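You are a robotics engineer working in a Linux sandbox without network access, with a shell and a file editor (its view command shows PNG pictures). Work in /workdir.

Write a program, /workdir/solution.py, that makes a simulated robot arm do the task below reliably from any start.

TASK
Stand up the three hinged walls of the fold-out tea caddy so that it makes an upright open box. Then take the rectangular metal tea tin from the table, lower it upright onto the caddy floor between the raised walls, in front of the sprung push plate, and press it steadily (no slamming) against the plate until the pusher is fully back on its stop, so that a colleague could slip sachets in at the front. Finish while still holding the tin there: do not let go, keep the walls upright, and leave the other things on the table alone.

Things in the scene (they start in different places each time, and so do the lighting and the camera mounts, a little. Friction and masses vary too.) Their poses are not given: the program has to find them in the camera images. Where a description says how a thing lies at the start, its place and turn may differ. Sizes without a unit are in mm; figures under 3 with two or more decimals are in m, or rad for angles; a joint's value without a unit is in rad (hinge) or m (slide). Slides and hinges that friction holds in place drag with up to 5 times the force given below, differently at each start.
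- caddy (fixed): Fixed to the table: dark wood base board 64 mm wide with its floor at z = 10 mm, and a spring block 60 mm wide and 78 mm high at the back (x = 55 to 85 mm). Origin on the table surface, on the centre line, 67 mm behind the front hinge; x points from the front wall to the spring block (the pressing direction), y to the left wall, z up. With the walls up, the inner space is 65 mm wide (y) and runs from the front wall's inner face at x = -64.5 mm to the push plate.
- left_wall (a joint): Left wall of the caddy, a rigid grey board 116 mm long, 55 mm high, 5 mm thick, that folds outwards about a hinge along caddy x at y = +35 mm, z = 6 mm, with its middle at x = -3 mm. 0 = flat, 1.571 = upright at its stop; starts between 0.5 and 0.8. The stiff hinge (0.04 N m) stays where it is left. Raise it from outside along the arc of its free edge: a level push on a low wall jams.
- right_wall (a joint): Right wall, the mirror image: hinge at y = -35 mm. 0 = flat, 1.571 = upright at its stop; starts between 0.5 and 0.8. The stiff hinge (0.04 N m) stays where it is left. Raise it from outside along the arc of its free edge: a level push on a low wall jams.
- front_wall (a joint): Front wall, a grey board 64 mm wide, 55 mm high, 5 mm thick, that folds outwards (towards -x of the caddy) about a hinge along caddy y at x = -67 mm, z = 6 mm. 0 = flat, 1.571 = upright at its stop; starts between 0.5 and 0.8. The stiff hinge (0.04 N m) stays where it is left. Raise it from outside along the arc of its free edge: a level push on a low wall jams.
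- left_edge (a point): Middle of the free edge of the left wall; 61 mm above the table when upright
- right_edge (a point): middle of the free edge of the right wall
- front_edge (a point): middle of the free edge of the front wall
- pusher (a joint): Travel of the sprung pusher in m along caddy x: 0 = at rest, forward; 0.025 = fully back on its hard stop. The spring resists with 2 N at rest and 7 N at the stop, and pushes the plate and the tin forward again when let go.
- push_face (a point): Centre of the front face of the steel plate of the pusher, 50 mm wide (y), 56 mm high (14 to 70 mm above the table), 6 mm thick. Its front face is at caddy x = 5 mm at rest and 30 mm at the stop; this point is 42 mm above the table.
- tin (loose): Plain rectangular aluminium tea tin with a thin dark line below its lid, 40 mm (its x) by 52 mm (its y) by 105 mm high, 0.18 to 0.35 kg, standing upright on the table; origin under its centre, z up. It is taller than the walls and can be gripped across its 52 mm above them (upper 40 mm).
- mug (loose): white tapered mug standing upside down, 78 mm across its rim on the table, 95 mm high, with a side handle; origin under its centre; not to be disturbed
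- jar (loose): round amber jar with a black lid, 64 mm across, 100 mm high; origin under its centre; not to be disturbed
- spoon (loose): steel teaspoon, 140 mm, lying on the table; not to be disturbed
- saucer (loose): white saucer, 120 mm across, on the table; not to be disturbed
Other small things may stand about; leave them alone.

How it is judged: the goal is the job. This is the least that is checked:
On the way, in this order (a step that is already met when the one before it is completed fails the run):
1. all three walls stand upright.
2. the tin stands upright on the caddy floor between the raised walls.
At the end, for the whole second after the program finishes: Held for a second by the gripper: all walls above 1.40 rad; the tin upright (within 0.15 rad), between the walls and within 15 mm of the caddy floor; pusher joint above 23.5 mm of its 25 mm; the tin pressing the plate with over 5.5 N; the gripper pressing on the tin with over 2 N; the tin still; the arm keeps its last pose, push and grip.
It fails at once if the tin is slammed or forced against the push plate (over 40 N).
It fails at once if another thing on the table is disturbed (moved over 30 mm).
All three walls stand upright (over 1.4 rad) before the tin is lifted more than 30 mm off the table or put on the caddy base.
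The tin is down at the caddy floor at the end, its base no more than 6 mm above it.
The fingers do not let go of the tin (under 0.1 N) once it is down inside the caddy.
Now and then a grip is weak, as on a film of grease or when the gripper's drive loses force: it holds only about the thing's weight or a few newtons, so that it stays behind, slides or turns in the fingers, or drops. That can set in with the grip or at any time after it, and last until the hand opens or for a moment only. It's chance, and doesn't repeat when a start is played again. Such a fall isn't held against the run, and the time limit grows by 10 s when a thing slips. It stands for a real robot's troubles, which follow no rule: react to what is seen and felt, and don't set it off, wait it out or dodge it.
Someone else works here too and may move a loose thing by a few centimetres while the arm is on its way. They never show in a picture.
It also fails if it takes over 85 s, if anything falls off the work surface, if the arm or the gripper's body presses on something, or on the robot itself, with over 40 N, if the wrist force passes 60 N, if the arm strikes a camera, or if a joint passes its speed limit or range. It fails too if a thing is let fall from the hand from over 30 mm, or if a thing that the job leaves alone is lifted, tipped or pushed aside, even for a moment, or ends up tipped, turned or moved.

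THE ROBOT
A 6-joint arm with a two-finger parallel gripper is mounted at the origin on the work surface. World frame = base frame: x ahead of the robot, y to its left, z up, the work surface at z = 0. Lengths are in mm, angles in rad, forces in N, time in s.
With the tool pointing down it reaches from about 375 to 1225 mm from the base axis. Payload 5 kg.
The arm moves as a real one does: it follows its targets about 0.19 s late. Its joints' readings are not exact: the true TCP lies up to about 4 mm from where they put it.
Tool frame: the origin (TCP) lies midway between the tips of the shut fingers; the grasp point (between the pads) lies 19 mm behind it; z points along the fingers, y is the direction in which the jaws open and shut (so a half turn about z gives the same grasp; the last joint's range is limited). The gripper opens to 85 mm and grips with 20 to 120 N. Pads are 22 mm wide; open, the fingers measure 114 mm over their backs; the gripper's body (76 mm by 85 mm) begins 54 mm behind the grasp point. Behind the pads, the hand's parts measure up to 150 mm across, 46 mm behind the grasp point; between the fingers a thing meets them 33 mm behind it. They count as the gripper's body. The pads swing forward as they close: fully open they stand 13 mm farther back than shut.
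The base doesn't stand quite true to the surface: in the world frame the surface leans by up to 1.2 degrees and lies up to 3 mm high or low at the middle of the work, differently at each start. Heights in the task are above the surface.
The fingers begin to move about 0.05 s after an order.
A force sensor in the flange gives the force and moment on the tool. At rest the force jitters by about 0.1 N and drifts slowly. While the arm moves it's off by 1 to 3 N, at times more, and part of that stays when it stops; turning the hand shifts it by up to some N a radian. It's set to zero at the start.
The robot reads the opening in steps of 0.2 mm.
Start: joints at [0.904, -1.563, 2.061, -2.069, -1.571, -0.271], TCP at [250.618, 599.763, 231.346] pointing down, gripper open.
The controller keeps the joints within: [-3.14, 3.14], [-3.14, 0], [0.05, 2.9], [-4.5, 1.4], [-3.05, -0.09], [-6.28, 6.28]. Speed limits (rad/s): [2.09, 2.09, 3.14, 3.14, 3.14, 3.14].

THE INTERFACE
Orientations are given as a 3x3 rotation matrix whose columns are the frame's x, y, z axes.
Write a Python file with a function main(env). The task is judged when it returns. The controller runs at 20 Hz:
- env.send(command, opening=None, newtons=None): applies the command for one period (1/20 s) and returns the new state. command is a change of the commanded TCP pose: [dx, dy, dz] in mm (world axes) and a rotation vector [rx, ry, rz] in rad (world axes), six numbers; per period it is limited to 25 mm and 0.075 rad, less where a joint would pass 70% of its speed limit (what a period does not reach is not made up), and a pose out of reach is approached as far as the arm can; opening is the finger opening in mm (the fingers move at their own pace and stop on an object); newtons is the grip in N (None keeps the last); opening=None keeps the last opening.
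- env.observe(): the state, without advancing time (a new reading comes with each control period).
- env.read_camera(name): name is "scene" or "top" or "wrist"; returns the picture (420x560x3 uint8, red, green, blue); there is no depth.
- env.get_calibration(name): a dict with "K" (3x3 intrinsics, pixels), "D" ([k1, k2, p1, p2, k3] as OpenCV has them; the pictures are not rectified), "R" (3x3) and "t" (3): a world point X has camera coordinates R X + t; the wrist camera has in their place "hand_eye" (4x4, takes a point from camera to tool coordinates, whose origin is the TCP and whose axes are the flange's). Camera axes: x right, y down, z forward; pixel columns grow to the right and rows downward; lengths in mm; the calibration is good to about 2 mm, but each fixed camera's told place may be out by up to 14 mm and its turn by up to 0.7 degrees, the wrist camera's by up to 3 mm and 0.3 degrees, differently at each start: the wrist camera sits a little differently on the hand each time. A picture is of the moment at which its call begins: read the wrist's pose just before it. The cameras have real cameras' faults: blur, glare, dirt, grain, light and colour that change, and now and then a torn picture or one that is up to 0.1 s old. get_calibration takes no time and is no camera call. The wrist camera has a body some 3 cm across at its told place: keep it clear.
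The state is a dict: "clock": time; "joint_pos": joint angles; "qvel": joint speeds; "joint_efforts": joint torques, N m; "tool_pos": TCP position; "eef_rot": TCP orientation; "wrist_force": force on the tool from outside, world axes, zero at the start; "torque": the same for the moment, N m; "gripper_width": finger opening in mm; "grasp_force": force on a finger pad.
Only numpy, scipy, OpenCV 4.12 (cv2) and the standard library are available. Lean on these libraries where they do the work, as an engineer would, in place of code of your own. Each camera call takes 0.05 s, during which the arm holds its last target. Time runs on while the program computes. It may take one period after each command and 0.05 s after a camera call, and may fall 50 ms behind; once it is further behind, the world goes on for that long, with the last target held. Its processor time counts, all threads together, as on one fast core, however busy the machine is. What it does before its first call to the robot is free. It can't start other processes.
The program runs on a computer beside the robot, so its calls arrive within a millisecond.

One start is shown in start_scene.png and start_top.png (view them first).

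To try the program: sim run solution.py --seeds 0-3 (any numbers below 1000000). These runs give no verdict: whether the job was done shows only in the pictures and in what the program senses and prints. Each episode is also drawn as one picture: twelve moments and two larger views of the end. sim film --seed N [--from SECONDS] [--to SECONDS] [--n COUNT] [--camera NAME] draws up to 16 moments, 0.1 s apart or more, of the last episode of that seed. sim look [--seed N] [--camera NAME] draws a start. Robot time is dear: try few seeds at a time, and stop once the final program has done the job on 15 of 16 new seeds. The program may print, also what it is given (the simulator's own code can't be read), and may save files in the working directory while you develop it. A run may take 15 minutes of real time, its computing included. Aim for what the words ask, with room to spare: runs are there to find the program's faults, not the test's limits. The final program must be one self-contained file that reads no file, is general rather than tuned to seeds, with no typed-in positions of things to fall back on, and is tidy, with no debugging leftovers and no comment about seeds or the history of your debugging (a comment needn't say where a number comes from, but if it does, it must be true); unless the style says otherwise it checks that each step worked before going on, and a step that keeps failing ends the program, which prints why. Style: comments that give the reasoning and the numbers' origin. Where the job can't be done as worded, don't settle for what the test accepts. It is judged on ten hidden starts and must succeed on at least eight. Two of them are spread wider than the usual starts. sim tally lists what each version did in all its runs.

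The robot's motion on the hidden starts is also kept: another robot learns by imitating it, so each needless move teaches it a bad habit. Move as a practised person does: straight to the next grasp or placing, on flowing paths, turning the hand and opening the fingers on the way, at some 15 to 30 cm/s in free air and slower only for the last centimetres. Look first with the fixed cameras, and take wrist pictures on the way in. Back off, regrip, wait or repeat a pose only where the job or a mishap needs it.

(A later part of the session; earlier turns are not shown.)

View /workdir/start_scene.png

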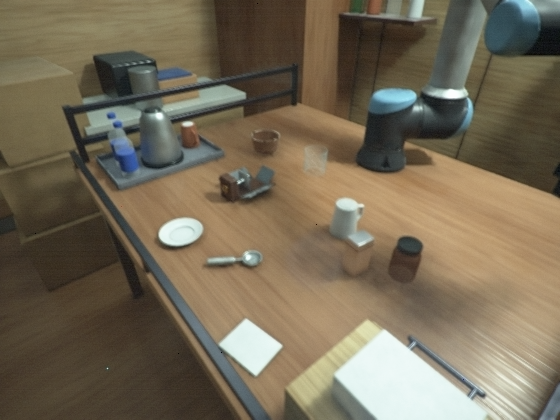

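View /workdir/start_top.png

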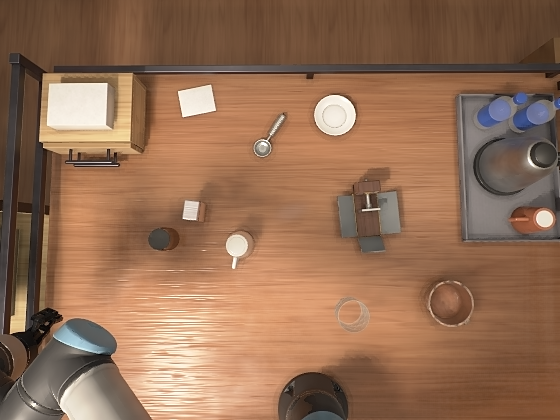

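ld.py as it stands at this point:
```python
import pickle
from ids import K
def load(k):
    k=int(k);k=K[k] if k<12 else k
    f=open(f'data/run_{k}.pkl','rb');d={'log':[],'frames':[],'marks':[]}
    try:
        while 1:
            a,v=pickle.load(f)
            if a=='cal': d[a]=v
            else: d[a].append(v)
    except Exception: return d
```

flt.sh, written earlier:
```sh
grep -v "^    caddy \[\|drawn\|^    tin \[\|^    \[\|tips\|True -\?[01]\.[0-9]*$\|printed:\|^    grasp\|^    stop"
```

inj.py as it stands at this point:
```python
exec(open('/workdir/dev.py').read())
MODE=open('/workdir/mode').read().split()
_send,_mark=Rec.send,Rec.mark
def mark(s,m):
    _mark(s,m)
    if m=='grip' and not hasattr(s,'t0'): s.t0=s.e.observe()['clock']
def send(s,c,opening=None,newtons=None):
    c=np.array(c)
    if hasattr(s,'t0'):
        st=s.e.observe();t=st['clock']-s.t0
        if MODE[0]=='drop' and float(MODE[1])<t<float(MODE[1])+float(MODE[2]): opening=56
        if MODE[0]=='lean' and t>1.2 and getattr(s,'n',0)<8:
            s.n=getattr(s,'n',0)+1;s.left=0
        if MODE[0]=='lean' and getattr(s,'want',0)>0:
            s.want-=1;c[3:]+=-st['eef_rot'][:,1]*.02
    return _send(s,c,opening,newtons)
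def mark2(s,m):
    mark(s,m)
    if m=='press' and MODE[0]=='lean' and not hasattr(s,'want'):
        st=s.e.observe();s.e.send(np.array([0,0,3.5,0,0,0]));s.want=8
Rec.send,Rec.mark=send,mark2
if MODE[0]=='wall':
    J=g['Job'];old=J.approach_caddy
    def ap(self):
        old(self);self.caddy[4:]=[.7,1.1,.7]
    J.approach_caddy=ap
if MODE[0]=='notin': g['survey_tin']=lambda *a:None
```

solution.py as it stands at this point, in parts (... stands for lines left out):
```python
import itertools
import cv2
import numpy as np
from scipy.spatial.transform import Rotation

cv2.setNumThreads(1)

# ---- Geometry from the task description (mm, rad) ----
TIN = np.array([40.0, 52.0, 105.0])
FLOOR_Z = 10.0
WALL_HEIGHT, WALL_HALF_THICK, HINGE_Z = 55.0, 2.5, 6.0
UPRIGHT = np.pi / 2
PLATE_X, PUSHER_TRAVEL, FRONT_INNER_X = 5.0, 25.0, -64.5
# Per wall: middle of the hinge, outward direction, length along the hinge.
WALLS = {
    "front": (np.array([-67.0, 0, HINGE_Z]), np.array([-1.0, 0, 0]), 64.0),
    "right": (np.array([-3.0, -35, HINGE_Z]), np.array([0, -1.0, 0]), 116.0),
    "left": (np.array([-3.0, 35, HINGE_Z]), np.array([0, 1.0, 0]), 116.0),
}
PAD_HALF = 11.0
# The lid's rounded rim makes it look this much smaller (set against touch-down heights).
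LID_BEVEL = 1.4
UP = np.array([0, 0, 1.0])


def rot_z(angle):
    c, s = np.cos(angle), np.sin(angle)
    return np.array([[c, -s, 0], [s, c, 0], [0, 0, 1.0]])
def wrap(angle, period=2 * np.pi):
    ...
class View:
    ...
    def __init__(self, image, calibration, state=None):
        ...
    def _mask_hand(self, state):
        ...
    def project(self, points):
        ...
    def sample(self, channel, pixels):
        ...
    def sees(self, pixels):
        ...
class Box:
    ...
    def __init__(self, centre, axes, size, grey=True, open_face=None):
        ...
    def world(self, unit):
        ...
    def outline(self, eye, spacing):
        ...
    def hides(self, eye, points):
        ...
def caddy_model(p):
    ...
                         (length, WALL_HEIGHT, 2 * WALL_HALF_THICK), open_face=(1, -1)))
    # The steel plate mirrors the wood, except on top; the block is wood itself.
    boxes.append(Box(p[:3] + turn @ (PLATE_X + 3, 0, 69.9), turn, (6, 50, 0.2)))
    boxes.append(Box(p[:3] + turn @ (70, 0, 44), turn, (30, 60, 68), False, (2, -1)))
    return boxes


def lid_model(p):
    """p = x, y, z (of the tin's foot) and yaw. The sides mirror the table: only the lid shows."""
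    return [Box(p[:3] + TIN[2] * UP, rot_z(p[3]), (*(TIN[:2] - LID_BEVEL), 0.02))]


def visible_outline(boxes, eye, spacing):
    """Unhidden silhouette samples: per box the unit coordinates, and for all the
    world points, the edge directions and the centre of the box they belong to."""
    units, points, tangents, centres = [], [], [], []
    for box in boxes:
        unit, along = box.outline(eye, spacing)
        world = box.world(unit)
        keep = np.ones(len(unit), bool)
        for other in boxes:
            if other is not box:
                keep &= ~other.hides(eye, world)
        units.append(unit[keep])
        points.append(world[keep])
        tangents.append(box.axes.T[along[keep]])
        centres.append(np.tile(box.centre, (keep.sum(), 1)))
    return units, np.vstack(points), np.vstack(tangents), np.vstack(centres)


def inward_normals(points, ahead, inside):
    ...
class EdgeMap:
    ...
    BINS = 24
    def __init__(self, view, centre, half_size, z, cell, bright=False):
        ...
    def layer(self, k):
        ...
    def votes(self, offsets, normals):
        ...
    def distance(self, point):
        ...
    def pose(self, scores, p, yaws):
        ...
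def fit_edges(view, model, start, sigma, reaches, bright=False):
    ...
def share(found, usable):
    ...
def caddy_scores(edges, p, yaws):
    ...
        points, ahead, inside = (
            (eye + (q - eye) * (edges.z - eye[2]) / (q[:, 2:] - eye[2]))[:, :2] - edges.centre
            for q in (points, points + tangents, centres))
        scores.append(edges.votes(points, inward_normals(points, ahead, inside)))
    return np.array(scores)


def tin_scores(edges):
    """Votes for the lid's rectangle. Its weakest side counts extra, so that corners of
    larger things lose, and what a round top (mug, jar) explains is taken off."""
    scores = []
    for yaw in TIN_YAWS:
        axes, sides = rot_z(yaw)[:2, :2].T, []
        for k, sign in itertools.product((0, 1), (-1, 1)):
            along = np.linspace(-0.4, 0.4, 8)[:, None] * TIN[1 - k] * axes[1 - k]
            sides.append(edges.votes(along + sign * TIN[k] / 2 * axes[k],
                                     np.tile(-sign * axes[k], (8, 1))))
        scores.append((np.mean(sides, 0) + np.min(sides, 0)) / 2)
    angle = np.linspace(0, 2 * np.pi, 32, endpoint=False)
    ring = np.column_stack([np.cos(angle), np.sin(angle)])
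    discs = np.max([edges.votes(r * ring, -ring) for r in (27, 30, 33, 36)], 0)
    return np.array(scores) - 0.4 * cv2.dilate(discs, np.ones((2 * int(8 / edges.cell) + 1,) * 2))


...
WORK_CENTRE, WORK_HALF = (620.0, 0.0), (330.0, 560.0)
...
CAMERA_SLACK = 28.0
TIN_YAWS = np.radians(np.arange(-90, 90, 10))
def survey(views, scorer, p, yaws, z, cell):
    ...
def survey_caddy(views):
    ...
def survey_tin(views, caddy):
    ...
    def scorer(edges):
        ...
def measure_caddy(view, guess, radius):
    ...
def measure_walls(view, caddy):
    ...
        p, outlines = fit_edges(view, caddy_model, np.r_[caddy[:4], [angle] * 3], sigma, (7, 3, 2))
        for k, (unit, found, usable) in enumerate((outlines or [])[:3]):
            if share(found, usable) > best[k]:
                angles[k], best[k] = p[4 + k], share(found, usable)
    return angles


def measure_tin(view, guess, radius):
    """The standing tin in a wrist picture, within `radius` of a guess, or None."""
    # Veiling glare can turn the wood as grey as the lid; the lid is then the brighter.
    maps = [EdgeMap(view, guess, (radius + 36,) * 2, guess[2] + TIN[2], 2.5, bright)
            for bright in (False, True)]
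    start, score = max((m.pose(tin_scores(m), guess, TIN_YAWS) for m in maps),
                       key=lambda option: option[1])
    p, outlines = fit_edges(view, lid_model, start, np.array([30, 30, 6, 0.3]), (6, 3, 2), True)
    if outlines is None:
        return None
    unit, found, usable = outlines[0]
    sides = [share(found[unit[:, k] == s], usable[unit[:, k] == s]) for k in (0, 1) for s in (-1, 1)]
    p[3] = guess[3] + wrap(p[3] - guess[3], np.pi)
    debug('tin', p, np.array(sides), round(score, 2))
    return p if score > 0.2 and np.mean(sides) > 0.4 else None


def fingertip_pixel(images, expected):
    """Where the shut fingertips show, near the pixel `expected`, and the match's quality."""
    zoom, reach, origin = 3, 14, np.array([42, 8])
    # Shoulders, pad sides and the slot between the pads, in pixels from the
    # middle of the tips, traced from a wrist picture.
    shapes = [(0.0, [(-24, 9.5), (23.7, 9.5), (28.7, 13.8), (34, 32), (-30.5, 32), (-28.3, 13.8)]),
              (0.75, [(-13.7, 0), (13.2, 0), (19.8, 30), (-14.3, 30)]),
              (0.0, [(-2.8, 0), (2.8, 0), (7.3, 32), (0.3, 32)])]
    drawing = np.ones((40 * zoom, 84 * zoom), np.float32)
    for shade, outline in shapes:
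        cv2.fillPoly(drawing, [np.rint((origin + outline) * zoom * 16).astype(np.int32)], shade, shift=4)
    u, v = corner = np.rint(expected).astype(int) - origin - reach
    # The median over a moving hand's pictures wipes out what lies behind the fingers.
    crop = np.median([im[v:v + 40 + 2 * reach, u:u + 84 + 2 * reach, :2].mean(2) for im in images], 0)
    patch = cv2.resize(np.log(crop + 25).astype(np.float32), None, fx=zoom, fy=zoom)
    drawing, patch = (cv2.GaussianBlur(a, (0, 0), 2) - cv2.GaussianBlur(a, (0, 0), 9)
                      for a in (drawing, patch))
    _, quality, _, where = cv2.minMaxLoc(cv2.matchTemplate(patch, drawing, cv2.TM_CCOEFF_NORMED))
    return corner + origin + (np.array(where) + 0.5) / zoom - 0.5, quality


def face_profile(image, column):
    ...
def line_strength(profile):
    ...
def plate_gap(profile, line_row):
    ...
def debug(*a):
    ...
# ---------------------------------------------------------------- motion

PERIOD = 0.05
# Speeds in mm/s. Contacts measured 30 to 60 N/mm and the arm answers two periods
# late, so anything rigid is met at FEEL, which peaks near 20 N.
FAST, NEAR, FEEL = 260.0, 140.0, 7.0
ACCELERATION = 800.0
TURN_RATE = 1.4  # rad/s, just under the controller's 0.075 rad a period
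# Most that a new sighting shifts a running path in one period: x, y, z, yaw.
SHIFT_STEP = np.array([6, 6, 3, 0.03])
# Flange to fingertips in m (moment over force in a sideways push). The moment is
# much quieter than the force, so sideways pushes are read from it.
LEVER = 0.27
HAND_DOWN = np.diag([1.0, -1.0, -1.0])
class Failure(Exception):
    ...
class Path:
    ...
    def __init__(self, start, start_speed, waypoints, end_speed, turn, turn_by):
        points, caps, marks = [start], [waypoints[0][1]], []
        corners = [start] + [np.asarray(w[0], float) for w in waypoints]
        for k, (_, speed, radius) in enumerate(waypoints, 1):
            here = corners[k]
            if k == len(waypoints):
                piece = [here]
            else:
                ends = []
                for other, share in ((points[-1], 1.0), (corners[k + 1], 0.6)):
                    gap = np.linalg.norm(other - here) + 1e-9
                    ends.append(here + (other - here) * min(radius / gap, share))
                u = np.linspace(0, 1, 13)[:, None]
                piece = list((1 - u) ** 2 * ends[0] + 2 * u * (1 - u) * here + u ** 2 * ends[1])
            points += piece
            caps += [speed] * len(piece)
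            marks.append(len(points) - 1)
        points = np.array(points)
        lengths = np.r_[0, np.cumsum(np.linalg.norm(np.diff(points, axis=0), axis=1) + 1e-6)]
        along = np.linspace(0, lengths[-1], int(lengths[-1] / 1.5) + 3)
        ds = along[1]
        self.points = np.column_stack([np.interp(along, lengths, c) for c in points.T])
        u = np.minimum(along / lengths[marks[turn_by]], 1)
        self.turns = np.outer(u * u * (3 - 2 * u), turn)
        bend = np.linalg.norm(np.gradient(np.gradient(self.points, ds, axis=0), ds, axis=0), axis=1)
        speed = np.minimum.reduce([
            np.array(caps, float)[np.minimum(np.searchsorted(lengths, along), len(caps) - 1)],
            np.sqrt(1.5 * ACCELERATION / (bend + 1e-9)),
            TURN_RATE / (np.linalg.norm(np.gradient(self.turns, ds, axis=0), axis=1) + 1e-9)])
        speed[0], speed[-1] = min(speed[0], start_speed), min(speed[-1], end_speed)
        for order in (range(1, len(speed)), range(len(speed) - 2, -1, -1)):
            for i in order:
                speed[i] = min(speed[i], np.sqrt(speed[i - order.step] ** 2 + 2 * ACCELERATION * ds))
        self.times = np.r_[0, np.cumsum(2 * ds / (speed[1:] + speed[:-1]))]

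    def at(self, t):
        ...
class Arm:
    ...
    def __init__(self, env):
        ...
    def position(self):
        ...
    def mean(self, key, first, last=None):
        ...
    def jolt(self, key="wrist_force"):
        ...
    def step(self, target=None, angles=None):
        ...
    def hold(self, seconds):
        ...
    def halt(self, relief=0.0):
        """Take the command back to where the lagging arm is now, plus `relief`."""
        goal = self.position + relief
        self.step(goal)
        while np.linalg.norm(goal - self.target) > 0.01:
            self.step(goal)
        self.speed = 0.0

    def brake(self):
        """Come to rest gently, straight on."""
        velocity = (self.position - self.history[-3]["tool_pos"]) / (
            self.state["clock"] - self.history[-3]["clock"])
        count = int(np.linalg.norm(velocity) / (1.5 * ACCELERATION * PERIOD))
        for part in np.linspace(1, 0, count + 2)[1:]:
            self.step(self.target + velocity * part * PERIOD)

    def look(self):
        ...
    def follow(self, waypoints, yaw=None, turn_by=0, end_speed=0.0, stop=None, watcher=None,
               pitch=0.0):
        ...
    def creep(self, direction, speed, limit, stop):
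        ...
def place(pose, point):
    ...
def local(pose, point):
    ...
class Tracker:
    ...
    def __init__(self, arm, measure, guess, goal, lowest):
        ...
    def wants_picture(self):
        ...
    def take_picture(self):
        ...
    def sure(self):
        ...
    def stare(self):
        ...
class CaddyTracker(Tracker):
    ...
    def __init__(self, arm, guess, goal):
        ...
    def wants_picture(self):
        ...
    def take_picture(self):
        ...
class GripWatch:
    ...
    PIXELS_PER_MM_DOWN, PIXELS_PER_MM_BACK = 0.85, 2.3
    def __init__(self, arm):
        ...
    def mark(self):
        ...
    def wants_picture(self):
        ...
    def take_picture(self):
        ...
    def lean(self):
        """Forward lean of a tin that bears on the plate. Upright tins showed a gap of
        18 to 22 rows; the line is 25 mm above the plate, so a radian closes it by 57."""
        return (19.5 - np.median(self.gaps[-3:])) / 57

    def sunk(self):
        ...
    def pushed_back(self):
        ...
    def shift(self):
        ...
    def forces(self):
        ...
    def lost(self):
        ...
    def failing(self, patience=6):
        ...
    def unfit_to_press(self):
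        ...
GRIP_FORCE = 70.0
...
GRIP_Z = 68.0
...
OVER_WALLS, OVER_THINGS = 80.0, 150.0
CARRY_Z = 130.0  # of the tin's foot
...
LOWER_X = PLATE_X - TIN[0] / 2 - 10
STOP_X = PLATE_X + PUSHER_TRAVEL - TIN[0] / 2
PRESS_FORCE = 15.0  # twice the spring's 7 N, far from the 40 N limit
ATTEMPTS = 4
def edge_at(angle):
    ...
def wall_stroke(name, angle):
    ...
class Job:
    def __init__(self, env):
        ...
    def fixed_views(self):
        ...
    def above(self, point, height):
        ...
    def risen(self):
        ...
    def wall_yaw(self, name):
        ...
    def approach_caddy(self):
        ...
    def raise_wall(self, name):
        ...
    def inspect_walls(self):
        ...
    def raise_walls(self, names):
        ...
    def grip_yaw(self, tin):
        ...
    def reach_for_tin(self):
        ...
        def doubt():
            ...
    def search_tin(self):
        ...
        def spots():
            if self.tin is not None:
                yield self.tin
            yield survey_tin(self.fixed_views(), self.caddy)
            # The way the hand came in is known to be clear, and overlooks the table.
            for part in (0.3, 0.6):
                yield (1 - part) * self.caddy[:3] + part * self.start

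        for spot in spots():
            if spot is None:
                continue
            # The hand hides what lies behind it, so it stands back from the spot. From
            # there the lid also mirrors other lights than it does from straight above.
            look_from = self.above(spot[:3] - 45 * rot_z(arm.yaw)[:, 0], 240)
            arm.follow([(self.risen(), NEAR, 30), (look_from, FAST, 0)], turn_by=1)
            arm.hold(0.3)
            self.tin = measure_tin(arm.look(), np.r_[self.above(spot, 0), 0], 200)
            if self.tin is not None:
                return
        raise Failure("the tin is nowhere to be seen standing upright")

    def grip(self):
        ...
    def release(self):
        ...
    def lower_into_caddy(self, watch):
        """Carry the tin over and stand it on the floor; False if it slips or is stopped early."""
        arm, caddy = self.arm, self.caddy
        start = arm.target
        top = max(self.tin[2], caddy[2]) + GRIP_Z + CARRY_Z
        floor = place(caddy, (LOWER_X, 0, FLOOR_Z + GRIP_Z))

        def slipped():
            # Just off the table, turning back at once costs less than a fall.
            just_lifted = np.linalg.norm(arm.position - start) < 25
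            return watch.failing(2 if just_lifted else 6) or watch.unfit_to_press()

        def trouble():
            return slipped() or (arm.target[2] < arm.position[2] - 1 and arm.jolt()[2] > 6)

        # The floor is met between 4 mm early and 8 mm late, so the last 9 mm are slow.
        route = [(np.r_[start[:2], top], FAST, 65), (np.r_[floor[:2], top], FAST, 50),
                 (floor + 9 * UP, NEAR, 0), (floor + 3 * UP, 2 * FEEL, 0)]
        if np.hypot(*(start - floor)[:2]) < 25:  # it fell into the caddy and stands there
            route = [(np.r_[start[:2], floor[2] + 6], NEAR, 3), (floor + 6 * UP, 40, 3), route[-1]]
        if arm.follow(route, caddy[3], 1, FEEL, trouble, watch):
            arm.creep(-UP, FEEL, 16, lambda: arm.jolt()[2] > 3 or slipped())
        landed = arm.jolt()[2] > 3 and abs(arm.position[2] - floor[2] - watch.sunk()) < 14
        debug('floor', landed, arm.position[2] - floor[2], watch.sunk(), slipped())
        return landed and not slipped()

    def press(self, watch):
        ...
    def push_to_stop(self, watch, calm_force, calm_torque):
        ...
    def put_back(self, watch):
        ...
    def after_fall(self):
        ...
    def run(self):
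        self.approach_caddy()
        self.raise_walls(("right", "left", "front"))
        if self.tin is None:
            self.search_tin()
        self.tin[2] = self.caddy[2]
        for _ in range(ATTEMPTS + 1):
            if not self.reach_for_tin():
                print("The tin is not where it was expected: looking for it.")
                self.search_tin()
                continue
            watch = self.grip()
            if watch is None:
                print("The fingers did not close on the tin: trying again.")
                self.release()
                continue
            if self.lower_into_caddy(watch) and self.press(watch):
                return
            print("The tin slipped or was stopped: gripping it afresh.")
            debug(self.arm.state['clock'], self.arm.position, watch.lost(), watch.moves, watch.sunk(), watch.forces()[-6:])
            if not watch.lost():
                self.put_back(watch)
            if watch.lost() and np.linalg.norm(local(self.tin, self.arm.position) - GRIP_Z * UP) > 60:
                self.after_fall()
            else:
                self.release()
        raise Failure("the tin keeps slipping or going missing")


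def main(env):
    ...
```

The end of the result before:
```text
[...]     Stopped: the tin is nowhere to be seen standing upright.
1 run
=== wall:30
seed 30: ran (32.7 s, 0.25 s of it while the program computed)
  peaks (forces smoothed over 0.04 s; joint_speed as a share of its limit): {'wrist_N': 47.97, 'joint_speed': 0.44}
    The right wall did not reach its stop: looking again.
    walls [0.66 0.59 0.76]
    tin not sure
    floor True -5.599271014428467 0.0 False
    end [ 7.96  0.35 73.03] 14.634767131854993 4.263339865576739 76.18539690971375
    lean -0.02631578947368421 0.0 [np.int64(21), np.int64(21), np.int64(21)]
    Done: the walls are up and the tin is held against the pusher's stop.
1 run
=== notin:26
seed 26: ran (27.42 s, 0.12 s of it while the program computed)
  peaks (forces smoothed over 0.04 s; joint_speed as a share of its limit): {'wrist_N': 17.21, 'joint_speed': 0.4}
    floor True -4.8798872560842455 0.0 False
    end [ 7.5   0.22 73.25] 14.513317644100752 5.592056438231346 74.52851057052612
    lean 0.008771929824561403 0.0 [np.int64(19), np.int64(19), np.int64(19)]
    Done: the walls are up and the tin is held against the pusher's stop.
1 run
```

```bash
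cd /workdir; python3 - <<'E'
from ld import *
import numpy as np
np.set_printoptions(precision=1,suppress=True)
d=load(3881073823);print(d['marks'])
for s,p in d['log'][::8]:
    if s['clock']>21: print(round(s['clock'],2),s['tool_pos'],p-s['tool_pos'],s['joint_pos'].round(2),s['wrist_force'],round(s['gripper_width']))
E
cp $(ls -t pics/film_*_28.png | head -1) pics/v.png
```

View /workdir/pics/v.png

```text
[(5.025, 'right'), (6.925, 'left'), (10.075, 'front'), (13.575, 'totin'), (17.075, 'grip'), (20.825, 'press'), (29.075, 'totin'), (30.425, 'grip'), (30.625, 'press')]
21.23 [ 634.  -165.7   84.1] [ 3.5 -1.  -2.9] [-0.5 -1.4  2.1 -2.3 -1.6 -0.2] [ 0.7 -1.8 -2.4] 51
21.73 [ 643.5 -168.2   84.4] [ 3.6 -1.  -3.3] [-0.5 -1.3  2.1 -2.2 -1.6 -0.2] [-1.1 -1.3 -2.5] 51
22.23 [ 652.6 -170.6   84.2] [ 3.1 -1.  -3.1] [-0.5 -1.3  2.  -2.1 -1.6 -0.2] [-4.  -0.1 -2.9] 51
22.73 [ 652.6 -170.5   86.8] [-5.4  1.4 -2.3] [-0.5 -1.3  2.  -2.1 -1.6 -0.2] [-3.1 -0.8 -3.4] 51
23.23 [ 634.8 -165.8   88.6] [-4.6  1.1  2.9] [-0.5 -1.3  2.1 -2.1 -1.6 -0.2] [-0.8 -1.5 -3.3] 51
23.77 [ 630.3 -164.7  141.4] [-0.1  0.3 22.1] [-0.5 -1.4  2.  -2.1 -1.6 -0.3] [ 0.6 -1.2 -4.3] 51
24.32 [ 628.9 -130.5  198.6] [-1.6 30.7 -0.9] [-0.5 -1.5  2.  -1.9 -1.6 -0.4] [-0.8 -0.3 -2.7] 51
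24.82 [623.9 -17.3 201. ] [-3.  53.8 -3.3] [-0.3 -1.5  2.  -2.  -1.6 -0.5] [-0.7 -2.2 -4. ] 51
25.38 [617.2 125.5 201.1] [-2.6 45.9 -3.4] [-0.  -1.5  2.  -2.  -1.6 -0.5] [ 1.3 -2.8 -3. ] 51
25.93 [613.  206.5 158.7] [ -0.1   1.9 -28.7] [ 0.1 -1.4  2.  -2.  -1.6 -0.5] [-0.1 -0.8 -3.5] 51
26.43 [612.5 208.3  93.1] [  0.3   0.1 -11.8] [ 0.1 -1.4  2.1 -2.2 -1.6 -0.5] [ 1.  -1.6 -3.6] 51
26.82 [612.6 208.4  82. ] [ 0.2  0.  -5.5] [ 0.1 -1.4  2.1 -2.2 -1.6 -0.5] [ 0.7 -0.7 -3. ] 51
27.23 [612.6 208.4  77.1] [ 0.2  0.  -5.4] [ 0.1 -1.3  2.1 -2.2 -1.6 -0.5] [ 0.4 -1.3 -2.4] 51
27.62 [612.6 208.4  72.3] [ 0.2  0.  -5.4] [ 0.1 -1.3  2.1 -2.2 -1.6 -0.5] [-0.5 -1.7 -3.6] 51
28.02 [613.2 208.4  69. ] [-0.4 -0.  -0.1] [ 0.1 -1.3  2.1 -2.2 -1.6 -0.5] [-0.8 -2.   2.1] 51
28.43 [612.7 208.4  72.9] [0.  0.  4.9] [ 0.1 -1.3  2.1 -2.2 -1.6 -0.5] [ 0.6 -1.1 -1.3] 66
28.82 [612.9 208.4 112. ] [-0.2 -0.  21.6] [ 0.1 -1.4  2.1 -2.1 -1.6 -0.5] [ 0.5 -0.1 -1.8] 66
29.23 [613.1 208.4 153.7] [ -0.3  -0.  -12. ] [ 0.1 -1.4  2.  -2.  -1.6 -0.5] [ 0.3 -0.9  0.8] 78
29.77 [605.5 201.3 109.5] [ -1.1  -0.9 -21.3] [ 0.1 -1.4  2.1 -2.1 -1.6 -0.5] [ 0.8 -1.2  0.4] 66
30.18 [604.4 200.6  74.3] [ 0.1  0.1 -7.8] [ 0.1 -1.4  2.1 -2.2 -1.6 -0.5] [ 0.3 -0.2 -0.6] 66
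30.62 [605.  200.8  70.8] [0.  0.  0.1] [ 0.1 -1.3  2.1 -2.2 -1.6 -0.5] [ 0.6 -1.1  4.9] 51
31.07 [610.5 199.2  74. ] [ 4.2 -1.1 -3.3] [ 0.1 -1.3  2.1 -2.2 -1.6 -0.5] [ 0.4 -1.3 -2.6] 51
31.57 [620.1 196.6  73.9] [ 4.2 -1.1 -3.4] [ 0.1 -1.3  2.1 -2.2 -1.6 -0.5] [-1.  -0.9 -3.5] 51
32.08 [629.8 194.   73.6] [ 4.3 -1.1 -3.3] [ 0.1 -1.3  2.1 -2.2 -1.6 -0.5] [-0.3 -0.9 -3.5] 51
32.58 [639.4 191.4  73.4] [ 4.2 -1.1 -3.4] [ 0.1 -1.3  2.1 -2.2 -1.6 -0.5] [ 0.2 -1.1 -3.7] 51
33.08 [649.1 188.8  73.3] [ 4.2 -1.1 -3.4] [ 0.1 -1.3  2.1 -2.2 -1.6 -0.5] [-0.2 -1.2 -3.2] 51
33.58 [658.7 186.1  73.1] [ 4.2 -1.1 -3.4] [ 0.1 -1.3  2.  -2.2 -1.6 -0.5] [ 0.3 -0.5 -2.5] 51
34.08 [668.4 183.5  72.8] [ 4.2 -1.1 -3.4] [ 0.1 -1.3  2.  -2.2 -1.6 -0.5] [-0.2  0.5 -2.9] 51
34.58 [678.1 180.9  72.6] [ 4.2 -1.1 -3.4] [ 0.1 -1.3  2.  -2.2 -1.6 -0.5] [-0.  -1.1 -3. ] 51
35.08 [687.7 178.3  72.4] [ 4.2 -1.1 -3.3] [ 0.  -1.2  2.  -2.2 -1.6 -0.6] [-0.4 -1.4 -3.2] 51
35.58 [697.4 175.7  72.2] [ 4.2 -1.1 -3.3] [ 0.  -1.2  2.  -2.2 -1.6 -0.6] [-0.5 -0.3 -2.8] 51
36.08 [707. 173.  72.] [ 4.2 -1.  -3.4] [ 0.  -1.2  2.  -2.2 -1.7 -0.6] [-1.2 -1.4 -3.4] 51
36.58 [716.6 170.4  71.7] [ 4.3 -1.1 -3.3] [ 0.  -1.2  1.9 -2.2 -1.7 -0.6] [-0.1 -0.3 -2.1] 51
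37.08 [726.3 167.8  71.6] [ 4.2 -1.1 -3.4] [ 0.  -1.2  1.9 -2.2 -1.7 -0.6] [ 0.1 -1.1 -3. ] 51
37.58 [735.9 165.2  71.3] [ 4.3 -1.1 -3.3] [ 0.  -1.2  1.9 -2.1 -1.7 -0.6] [-0.2 -1.2 -3.4] 51
38.08 [744.9 162.8  71.1] [ 2.9 -0.7 -3.3] [ 0.  -1.2  1.9 -2.1 -1.7 -0.6] [ 0.  -0.9 -2.6] 51
38.58 [747.9 161.8  84.8] [ 0.5  0.  23.3] [ 0.  -1.2  1.9 -2.1 -1.7 -0.6] [-0.1 -0.6 -3.7] 51
```

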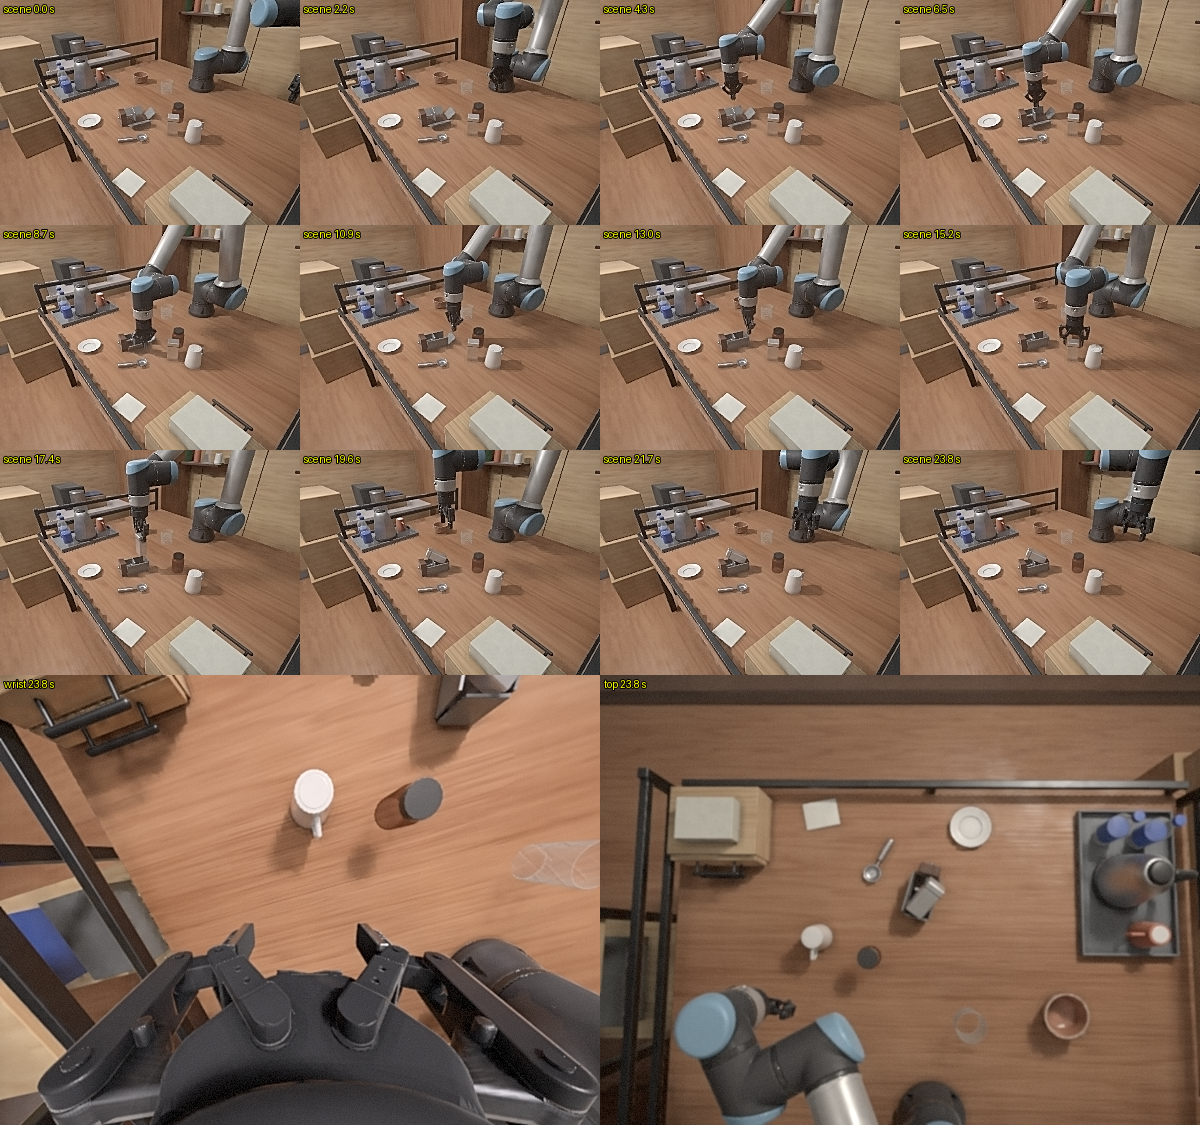

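```bash
cd /workdir; python3 - <<'E'
def rep(a,b):
    global s
    assert s.count(a)==1,(s.count(a),a)
    s=s.replace(a,b)
s=open('mot.py').read()
rep('''        def trouble():
            return slipped() or (arm.target[2] < arm.position[2] - 1 and arm.jolt()[2] > 6)
''','''        def touching(newtons):
            over_floor = np.hypot(*(arm.position - floor)[:2]) < 3
            return over_floor and arm.jolt()[2] > newtons
''')
rep('''FEEL, trouble, watch):
            arm.creep(-UP, FEEL, 16, lambda: arm.jolt()[2] > 3 or slipped())
        landed = arm.jolt()[2] > 3 and''','''FEEL, lambda: touching(6) or slipped(), watch):
            arm.creep(-UP, FEEL, 16, lambda: touching(3) or slipped())
        landed = touching(3) and''')
open('mot.py','w').write(s)
E
cat vis.py mot.py > solution.py; sed -i 's/s.nf<130/s.nf<75/' dev.py
cat > inj.py <<'E'
exec(open('/workdir/dev.py').read())
MODE=open('/workdir/mode').read().split()
_send,_mark=Rec.send,Rec.mark
def mark(s,m):
    _mark(s,m)
    if m=='grip' and not hasattr(s,'t0'): s.t0=s.e.observe()['clock']
def send(s,c,opening=None,newtons=None):
    if hasattr(s,'t0') and MODE[0]=='drop' and 0<s.e.observe()['clock']-s.t0-float(MODE[1])<.15: opening=60
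    return _send(s,c,opening,newtons)
Rec.send,Rec.mark=send,mark
if MODE[0]=='lean':
    J=g['Job'];old=J.grip
    def gr(self):
        self.arm.follow([(self.arm.target+[0,0,3.],40,0)],pitch=-.16);return old(self)
    J.grip=gr
E
for m in "lean:21" "drop 0.55:22" "drop 1.3:25" "drop 1.5:27"; do echo "=== $m"; echo ${m%:*} > mode; sim run inj.py --seeds ${m#*:} | sh flt.sh; done
python3 - <<'E'
import cv2,glob,os,numpy as np
L=[cv2.imread(max(glob.glob(f'pics/film_*_{k}.png'),key=os.path.getmtime))[675:] for k in(21,22,25,27)]
cv2.imwrite('pics/v.png',np.vstack(L))
E
```

View /workdir/pics/v.png

```text
=== lean:21
seed 21: ran (58.76 s, 0.26 s of it while the program computed)
  peaks (forces smoothed over 0.04 s; joint_speed as a share of its limit): {'wrist_N': 59.64, 'joint_speed': 0.49}
    floor True 6.606640282851245 0.0 False
    end [17.15  0.27 84.47] 14.166603014028695 4.752368783060742 75.58763980865479
    lean 0.20175438596491227 0.0 [np.int64(8), np.int64(8), np.int64(8)]
    The tin has turned in the fingers: setting it upright.
    end [13.31  0.16 83.7 ] 13.1269679287493 4.766123262493599 76.16286635398865
    lean 0.16666666666666666 0.0 [np.int64(10), np.int64(10), np.int64(10)]
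    The tin has turned in the fingers: setting it upright.
    line off 31.1083 2 0.27267331819060026
    line off 31.8583 -5 0.17333626649916045
    end [ 9.47  0.03 85.61] 12.660890385514737 6.283980622087219 78.54086995124817
    lean 0.16666666666666666 0.0 [np.int64(10), np.int64(10), np.int64(10)]
    The tin has turned in the fingers: setting it upright.
    line off 35.0583 7 0.18327169483759675
    end [ 8.61 -0.27 86.68] 15.337006123977885 35.70289213296501 85.12135148048401
    lean 0.11403508771929824 1.7391304347826089 [np.int64(16), np.int64(13), np.int64(11)]
    The tin has turned in the fingers: setting it upright.
    The tin slipped or was stopped: gripping it afresh.
    36.3583 [ 658.2  -172.65   87.14] False 3 0.0 [84.9  85.52 86.13 87.21 87.86 88.3 ]
    line off 36.5583 -30 0.03721666984482841
    line off 36.7583 -14 0.017814565061724963
    line off 36.9583 -14 0.0124285510888269
    line off 37.1583 -14 0.01874051347613026
    line off 37.3583 -2 0.024421421782449215
    line off 37.5583 -3 0.044167969444962374
    line off 37.9583 2 0.08713438292232834
    line off 38.3583 -6 0.0773434175670209
    line off 38.7583 6 0.07196360877066788
    line off 38.9583 -2 0.09039558762152211
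    line off 39.3583 0 0.001122739602280376
    line off 39.5583 0 0.0006135094979651257
    line off 39.7583 0 0.0029676471397346305
    line off 39.9583 -30 0.00046604838425690076
    line off 40.1583 14 -0.00026529303982414376
    line off 40.3583 14 -4.412186459745726e-05
    tin not sure
    The tin is not where it was expected: looking for it.
    tin not sure
    The tin is not where it was expected: looking for it.
    tin not sure
    The fingers did not close on the tin: trying again.
    tin not sure
    The fingers did not close on the tin: trying again.
    Stopped: the tin keeps slipping or going missing.
1 run
=== drop 0.55:22
seed 22: ran (31.27 s, 0.17 s of it while the program computed)
  peaks (forces smoothed over 0.04 s; joint_speed as a share of its limit): {'wrist_N': 20.94, 'joint_speed': 0.4}
    tin not sure
    line off 18.425 -21 0.001387732667892827
    floor False 96.61115267751818 0.0 True
    The tin slipped or was stopped: gripping it afresh.
    18.525 [596.67 155.84 168.04] True 0 0.0 [72.99  0.    0.    0.    0.    0.  ]
    floor True -3.9069870835772775 0.0 False
    end [ 9.98  0.35 74.04] 14.577590734606254 4.5332994479207045 72.6664388179779
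    lean -0.02631578947368421 0.0 [np.int64(21), np.int64(21), np.int64(21)]
    Done: the walls are up and the tin is held against the pusher's stop.
1 run
=== drop 1.3:25
seed 25: ran (35.91 s, 0.21 s of it while the program computed)
  peaks (forces smoothed over 0.04 s; joint_speed as a share of its limit): {'wrist_N': 13.56, 'joint_speed': 0.44}
    line off 18.7583 -22 0.004463511698971523
    line off 18.9583 -30 -0.0013494830873792552
    floor False 120.03620666033247 0.0 True
    The tin slipped or was stopped: gripping it afresh.
    19.0583 [503.8  129.2  196.83] True 0 0.0 [0. 0. 0. 0. 0. 0.]
    tin not sure
    The fingers did not close on the tin: trying again.
    The fingers did not close on the tin: trying again.
    The fingers did not close on the tin: trying again.
    tin not sure
    The fingers did not close on the tin: trying again.
    Stopped: the tin keeps slipping or going missing.
1 run
=== drop 1.5:27
seed 27: ran (25.12 s, 0.28 s of it while the program computed)
  peaks (forces smoothed over 0.04 s; joint_speed as a share of its limit): {'wrist_N': 15.48, 'joint_speed': 0.39}; upsets: ['tin was moved 32 mm at 1.5 s']
    line off 19.1417 -6 0.0921195578421301
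    line off 19.3417 -4 0.015156938583063884
    floor False 123.49099933670821 7.0588235294117645 True
    The tin slipped or was stopped: gripping it afresh.
    19.4417 [487.12  80.4  194.81] True 1 7.0588235294117645 [73.84  0.    0.    0.    0.    0.  ]
    Stopped: the tin is nowhere to be seen standing upright.
1 run
```

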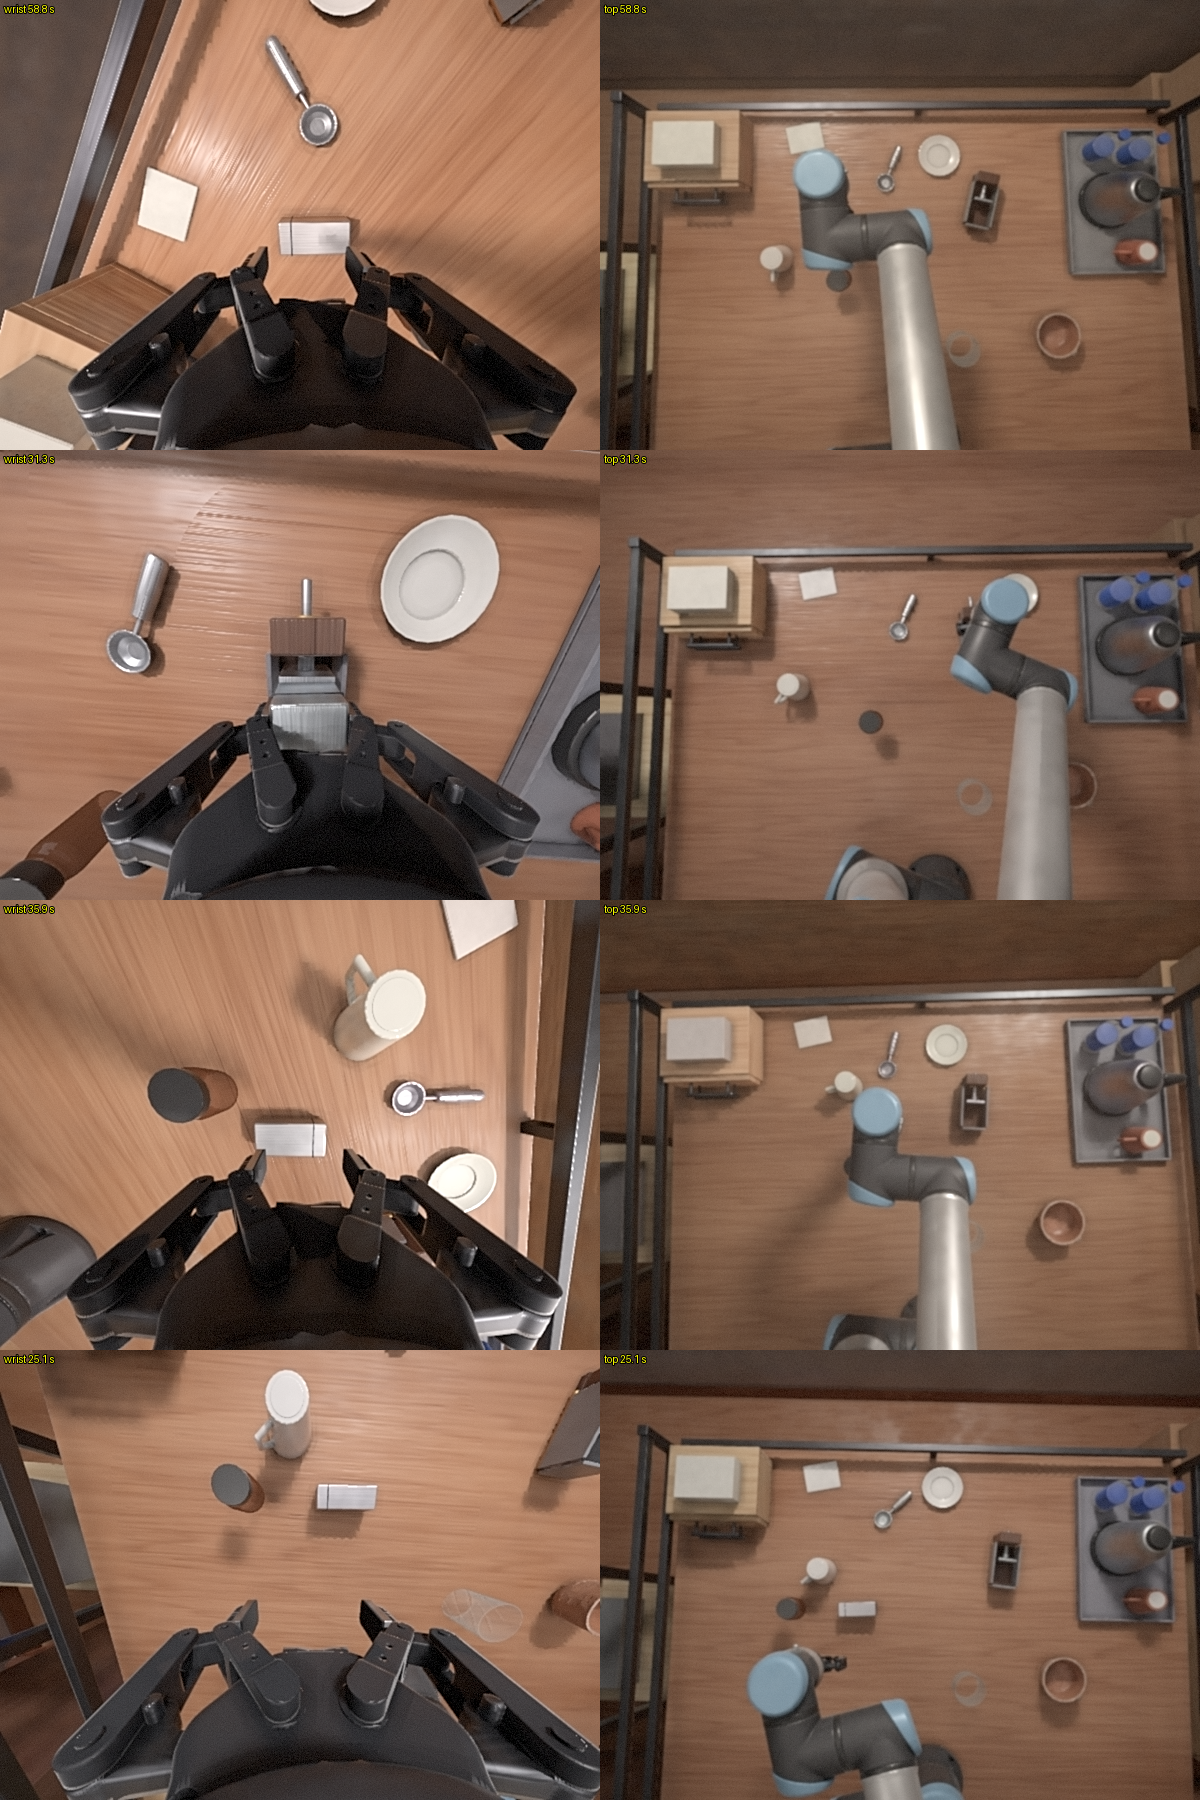

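```bash
cd /workdir; python3 - <<'E'
def rep(a,b):
    global s
    assert s.count(a)==1,(s.count(a),a)
    s=s.replace(a,b)
def between(a,b,new):
    global s
    i=s.index(a);j=s.index(b,i);s=s[:i]+new+s[j:]
s=open('vis.py').read()
rep("FLOOR_Z = 10.0\n","# A toppled tin, on its broad or its narrow side: length, width, height.\nTOPPLED = (TIN[[2, 1, 0]], TIN[[2, 0, 1]])\nFLOOR_Z = 10.0\n")
rep("# The lid's rounded rim makes it look this much smaller (set against touch-down heights).\nLID_BEVEL","# Rounded edges make the tin's top look this much smaller (set against touch-down heights).\nBEVEL")
between("def lid_model","def visible_outline",'''def top_model(p, size):
    """p = x, y, z (under the tin's middle) and yaw. The sides mirror the table: only the top shows."""
    return [Box(p[:3] + size[2] * UP, rot_z(p[3]), (*(size[:2] - BEVEL), 0.02))]


''')
rep("def tin_scores(edges):","def tin_scores(edges, size=TIN):")
rep("TIN[1 - k]","size[1 - k]");rep("TIN[k] / 2","size[k] / 2")
rep("Votes for the lid's rectangle.","Votes for the tin's top face.")
between("def measure_tin","def fingertip_pixel",'''def find_top(view, guess, radius, size):
    """A tin of `size` (as it stands or lies) within `radius` of a guess: pose and score."""
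    # Veiling glare can turn the wood as grey as the tin; the tin is then the brighter.
    maps = [EdgeMap(view, guess, (radius + 0.7 * max(size[:2]),) * 2, guess[2] + size[2], 2.5, bright)
            for bright in (False, True)]
    start, score = max((m.pose(tin_scores(m, size), guess, TIN_YAWS) for m in maps),
                       key=lambda option: option[1])
    p, outlines = fit_edges(view, lambda q: top_model(q, size), start,
                            np.array([30, 30, 6, 0.3]), (6, 3, 2), bright=True)
    if outlines is None:
        return p, 0.0
    unit, found, usable = outlines[0]
    sides = [share(found[unit[:, k] == s], usable[unit[:, k] == s]) for k in (0, 1) for s in (-1, 1)]
    p[3] = guess[3] + wrap(p[3] - guess[3], np.pi)
    debug('tin', p, np.array(sides), round(score, 2), size)
    return p, score if np.mean(sides) > 0.4 else 0.0


def measure_tin(view, guess, radius):
    """The standing tin in a wrist picture, or None. It scored 0.25 (overexposed)
    to 0.7, and other things at most 0.15."""
    p, score = find_top(view, guess, radius, TIN)
    return p if score > 0.2 else None


def measure_toppled(view, guess, radius):
    """A toppled tin's pose, with x towards its lid, and its size; or None."""
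    p, score, size = max(((*find_top(view, guess, radius, size), size) for size in TOPPLED),
                         key=lambda option: option[1])
    # The dark line crosses the upper face some 18 mm from the lid.
    along, across = np.meshgrid(np.arange(-45, 45.1, 0.75), np.arange(-12, 13, 2), indexing="ij")
    face = p[:3] + np.stack([along, across, 0 * along + size[2]], -1) @ rot_z(p[3]).T
    strength = line_strength(np.log(view.sample(view.image, view.project(face)).mean((1, 2)) + 25))
    behind, ahead = (strength[np.abs(along[:, 0] - end) < 7].max() for end in (-34, 34))
    debug('toppled', p, score, size, behind, ahead)
    if score < 0.35 or max(behind, ahead) < 0.02:
        return None
    p[3] += np.pi * (behind > ahead)
    return p, size


''')
open('vis.py','w').write(s)
s=open('mot.py').read()
rep('''        """Forward lean of a tin that bears on the plate. Upright tins showed a gap of
        18 to 22 rows; the line is 25 mm above the plate, so a radian closes it by 57."""
        return (19.5 - np.median(self.gaps[-3:])) / 57''','''        """Forward lean of a tin that bears on the plate: its turn in the hand plus the hand's.
        Unturned tins showed a gap of 18 to 22 rows, which a radian closes by about 65."""
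        return (19.5 - np.median(self.gaps[-3:])) / 65 + self.arm.pitch''')
rep("TURN_RATE / (np.linalg.norm(np.gradient(self.turns, ds, axis=0), axis=1) + 1e-9)])","1 / (np.linalg.norm(np.gradient(self.turns, ds, axis=0) / TURN_RATES, axis=1) + 1e-9)])")
rep("TURN_RATE = 1.4  # rad/s, just under the controller's 0.075 rad a period","# rad/s. Yaw: just under the controller's 0.075 rad a period. Pitch swings the whole arm.\nTURN_RATES = np.array([1.4, 0.7])")
rep("    def brake(self):",'''    def settle(self):
        """Let the arm arrive, and take its pose for the command, in case any of that was cut off."""
        self.hold(0.5)
        self.target, self.rotation = self.position, self.state["eef_rot"]

    def brake(self):''')
rep('''            self.tin = measure_tin(arm.look(), np.r_[self.above(spot, 0), 0], 200)
            if self.tin is not None:
                return
        raise Failure("the tin is nowhere to be seen standing upright")
''','''            view, guess = arm.look(), np.r_[self.above(spot, 0), 0]
            # One end of a toppled tin can pass for a lid, so that case is tried first.
            toppled = measure_toppled(view, guess, 200)
            if toppled:
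                return self.stand_up(*toppled)
            self.tin = measure_tin(view, guess, 200)
            if self.tin is not None:
                return
        raise Failure("the tin is not to be seen, standing or lying on the table")

    def stand_up(self, pose, size):
        """Grip a toppled tin near its lid and give it a quarter turn. The hand leans over the
        lid first and the other way last, so that it never comes down to the table."""
        print("The tin has toppled: standing it up.")
        arm, lean = self.arm, 0.72
        # With the camera on the foot's side, it stays 100 mm or more above the table.
        yaw = self.caddy[3] + wrap(pose[3] + np.pi - self.caddy[3])
        arm.follow([(place(pose, (30, 0, OVER_THINGS)), NEAR, 0)], yaw)
        arm.hold(0.3)
        pose, size = measure_toppled(arm.look(), pose, 30) or (pose, size)
        yaw += wrap(pose[3] + np.pi - yaw)

        def tcp(height, pitch, back=0.0):
            """For the grasp point (19 mm behind the TCP) at a height, 22 mm from the lid's end."""
            fingers = np.array([np.sin(pitch), 0, -np.cos(pitch)])
            return place(pose, (TIN[2] / 2 - 22, 0, height) + (19 - back) * fingers)

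        low, standing, upright = size[2] - 10, TIN[2] - 22, UPRIGHT - lean
        arm.opening = size[1] + 18
        arm.follow([(tcp(low + 60, -lean), NEAR, 10), (tcp(low, -lean), 70, 0)], yaw, pitch=-lean)
        arm.settle()
        arm.opening = 0.0
        arm.hold(0.4)
        if abs(arm.state["gripper_width"] - size[1]) < 3:
            # The foot swings 86 mm below the grasp point: lift first, then turn while rising.
            arm.follow([(tcp(low + 45, -lean), NEAR, 0)], pitch=-lean, end_speed=40)
            arm.follow([(tcp(standing + 35, upright), NEAR, 5), (tcp(standing + 12, upright), 60, 0)],
                       pitch=upright, end_speed=12)
            arm.creep(-UP, 12, 28, lambda: arm.jolt()[2] > 3)
            arm.halt()
        arm.opening = size[1] + 18
        arm.hold(0.3)
        away = arm.target - 45 * arm.rotation[:, 2]
        arm.follow([(away, NEAR, 0)], pitch=arm.pitch, end_speed=40)
        self.tin = np.r_[place(pose, (TIN[2] / 2 - 12 + size[2] / 2 - 20, 0, 0)),
                         pose[3] + UPRIGHT * (size[1] < size[2])]
        arm.opening = 85.0
        arm.follow([(self.above(self.tin, 185), NEAR, 0)], self.grip_yaw(self.tin))
        arm.settle()
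''')
rep('''                print("The fingers did not close on the tin: trying again.")
                self.release()
''','''                print("The fingers did not close on the tin: looking for it.")
                self.release()
                self.search_tin()
''')
open('mot.py','w').write(s)
E
sed -i 's/place(pose, (TIN\[2\] \/ 2 - 12 + size\[2\] \/ 2 - 20, 0, 0))/place(pose, (TIN[2] \/ 2 - 22 + low - size[2] \/ 2, 0, 0))/' mot.py
cat vis.py mot.py > solution.py
for m in "lean:21" "drop 1.3:25" "drop 1.5:27"; do echo "=== $m"; echo ${m%:*} > mode; sim run inj.py --seeds ${m#*:} | sh flt.sh; done
```

```text
=== lean:21
seed 21: ran (31.6 s, 0.2 s of it while the program computed)
  peaks (forces smoothed over 0.04 s; joint_speed as a share of its limit): {'wrist_N': 20.98, 'joint_speed': 0.41}
    floor True 5.683149906922665 0.0 False
    end [16.02  0.34 83.45] 14.252560304312052 4.929083080951558 74.97196197509766
    lean 0.17692307692307693 0.0 [np.int64(8), np.int64(8), np.int64(8)]
    The tin has turned in the fingers: setting it upright.
    end [14.18  0.29 81.94] 13.689053684134675 5.145139252539138 75.59245705604553
    lean 0.0 0.0 [np.int64(8), np.int64(8), np.int64(8)]
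    Done: the walls are up and the tin is held against the pusher's stop.
1 run
=== drop 1.3:25
seed 25: ran (31.61 s, 0.21 s of it while the program computed)
  peaks (forces smoothed over 0.04 s; joint_speed as a share of its limit): {'wrist_N': 18.29, 'joint_speed': 0.4}
    floor False -5.975224000536073 0.0 True
    The tin slipped or was stopped: gripping it afresh.
    17.6583 [439.74 309.23  70.82] False 0 0.0 [75.96 74.95 75.12 18.65  9.47]
    floor True -6.0620071552226875 0.0 False
    end [ 9.61  0.31 71.48] 14.270273133062625 5.083460180127232 74.12473797798157
    lean -0.007692307692307693 0.0 [np.int64(20), np.int64(20), np.int64(20)]
    Done: the walls are up and the tin is held against the pusher's stop.
1 run
=== drop 1.5:27
seed 27: ran (44.52 s, 0.22 s of it while the program computed)
  peaks (forces smoothed over 0.04 s; joint_speed as a share of its limit): {'wrist_N': 36.89, 'joint_speed': 0.52}; upsets: ['tin was moved 32 mm at 1.5 s']
    line off 19.2667 -8 0.015516651711381613
    line off 19.4667 -24 0.014351684907882856
    floor False 120.37019976601701 0.0 True
    The tin slipped or was stopped: gripping it afresh.
    19.5667 [486.9   80.72 191.38] True 0 0.0 [74.12  0.    0.    0.    0.    0.  ]
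    toppled [458.63 215.17  -9.35  -1.44] 0.71253127 [105.  40.  52.] 0.4593214997631261 0.0008298373073136744
    The tin has toppled: standing it up.
    toppled [457.48 213.81  -8.58   1.7 ] 0.75003123 [105.  40.  52.] 0.0004027386280780476 0.5133303213809999
    floor True -5.362990820341338 0.0 False
    end [ 9.53  0.41 73.04] 14.058006478530832 5.073963924695176 73.76550436019897
    lean -0.023076923076923078 0.0 [np.int64(21), np.int64(21), np.int64(20)]
    Done: the walls are up and the tin is held against the pusher's stop.
1 run
```

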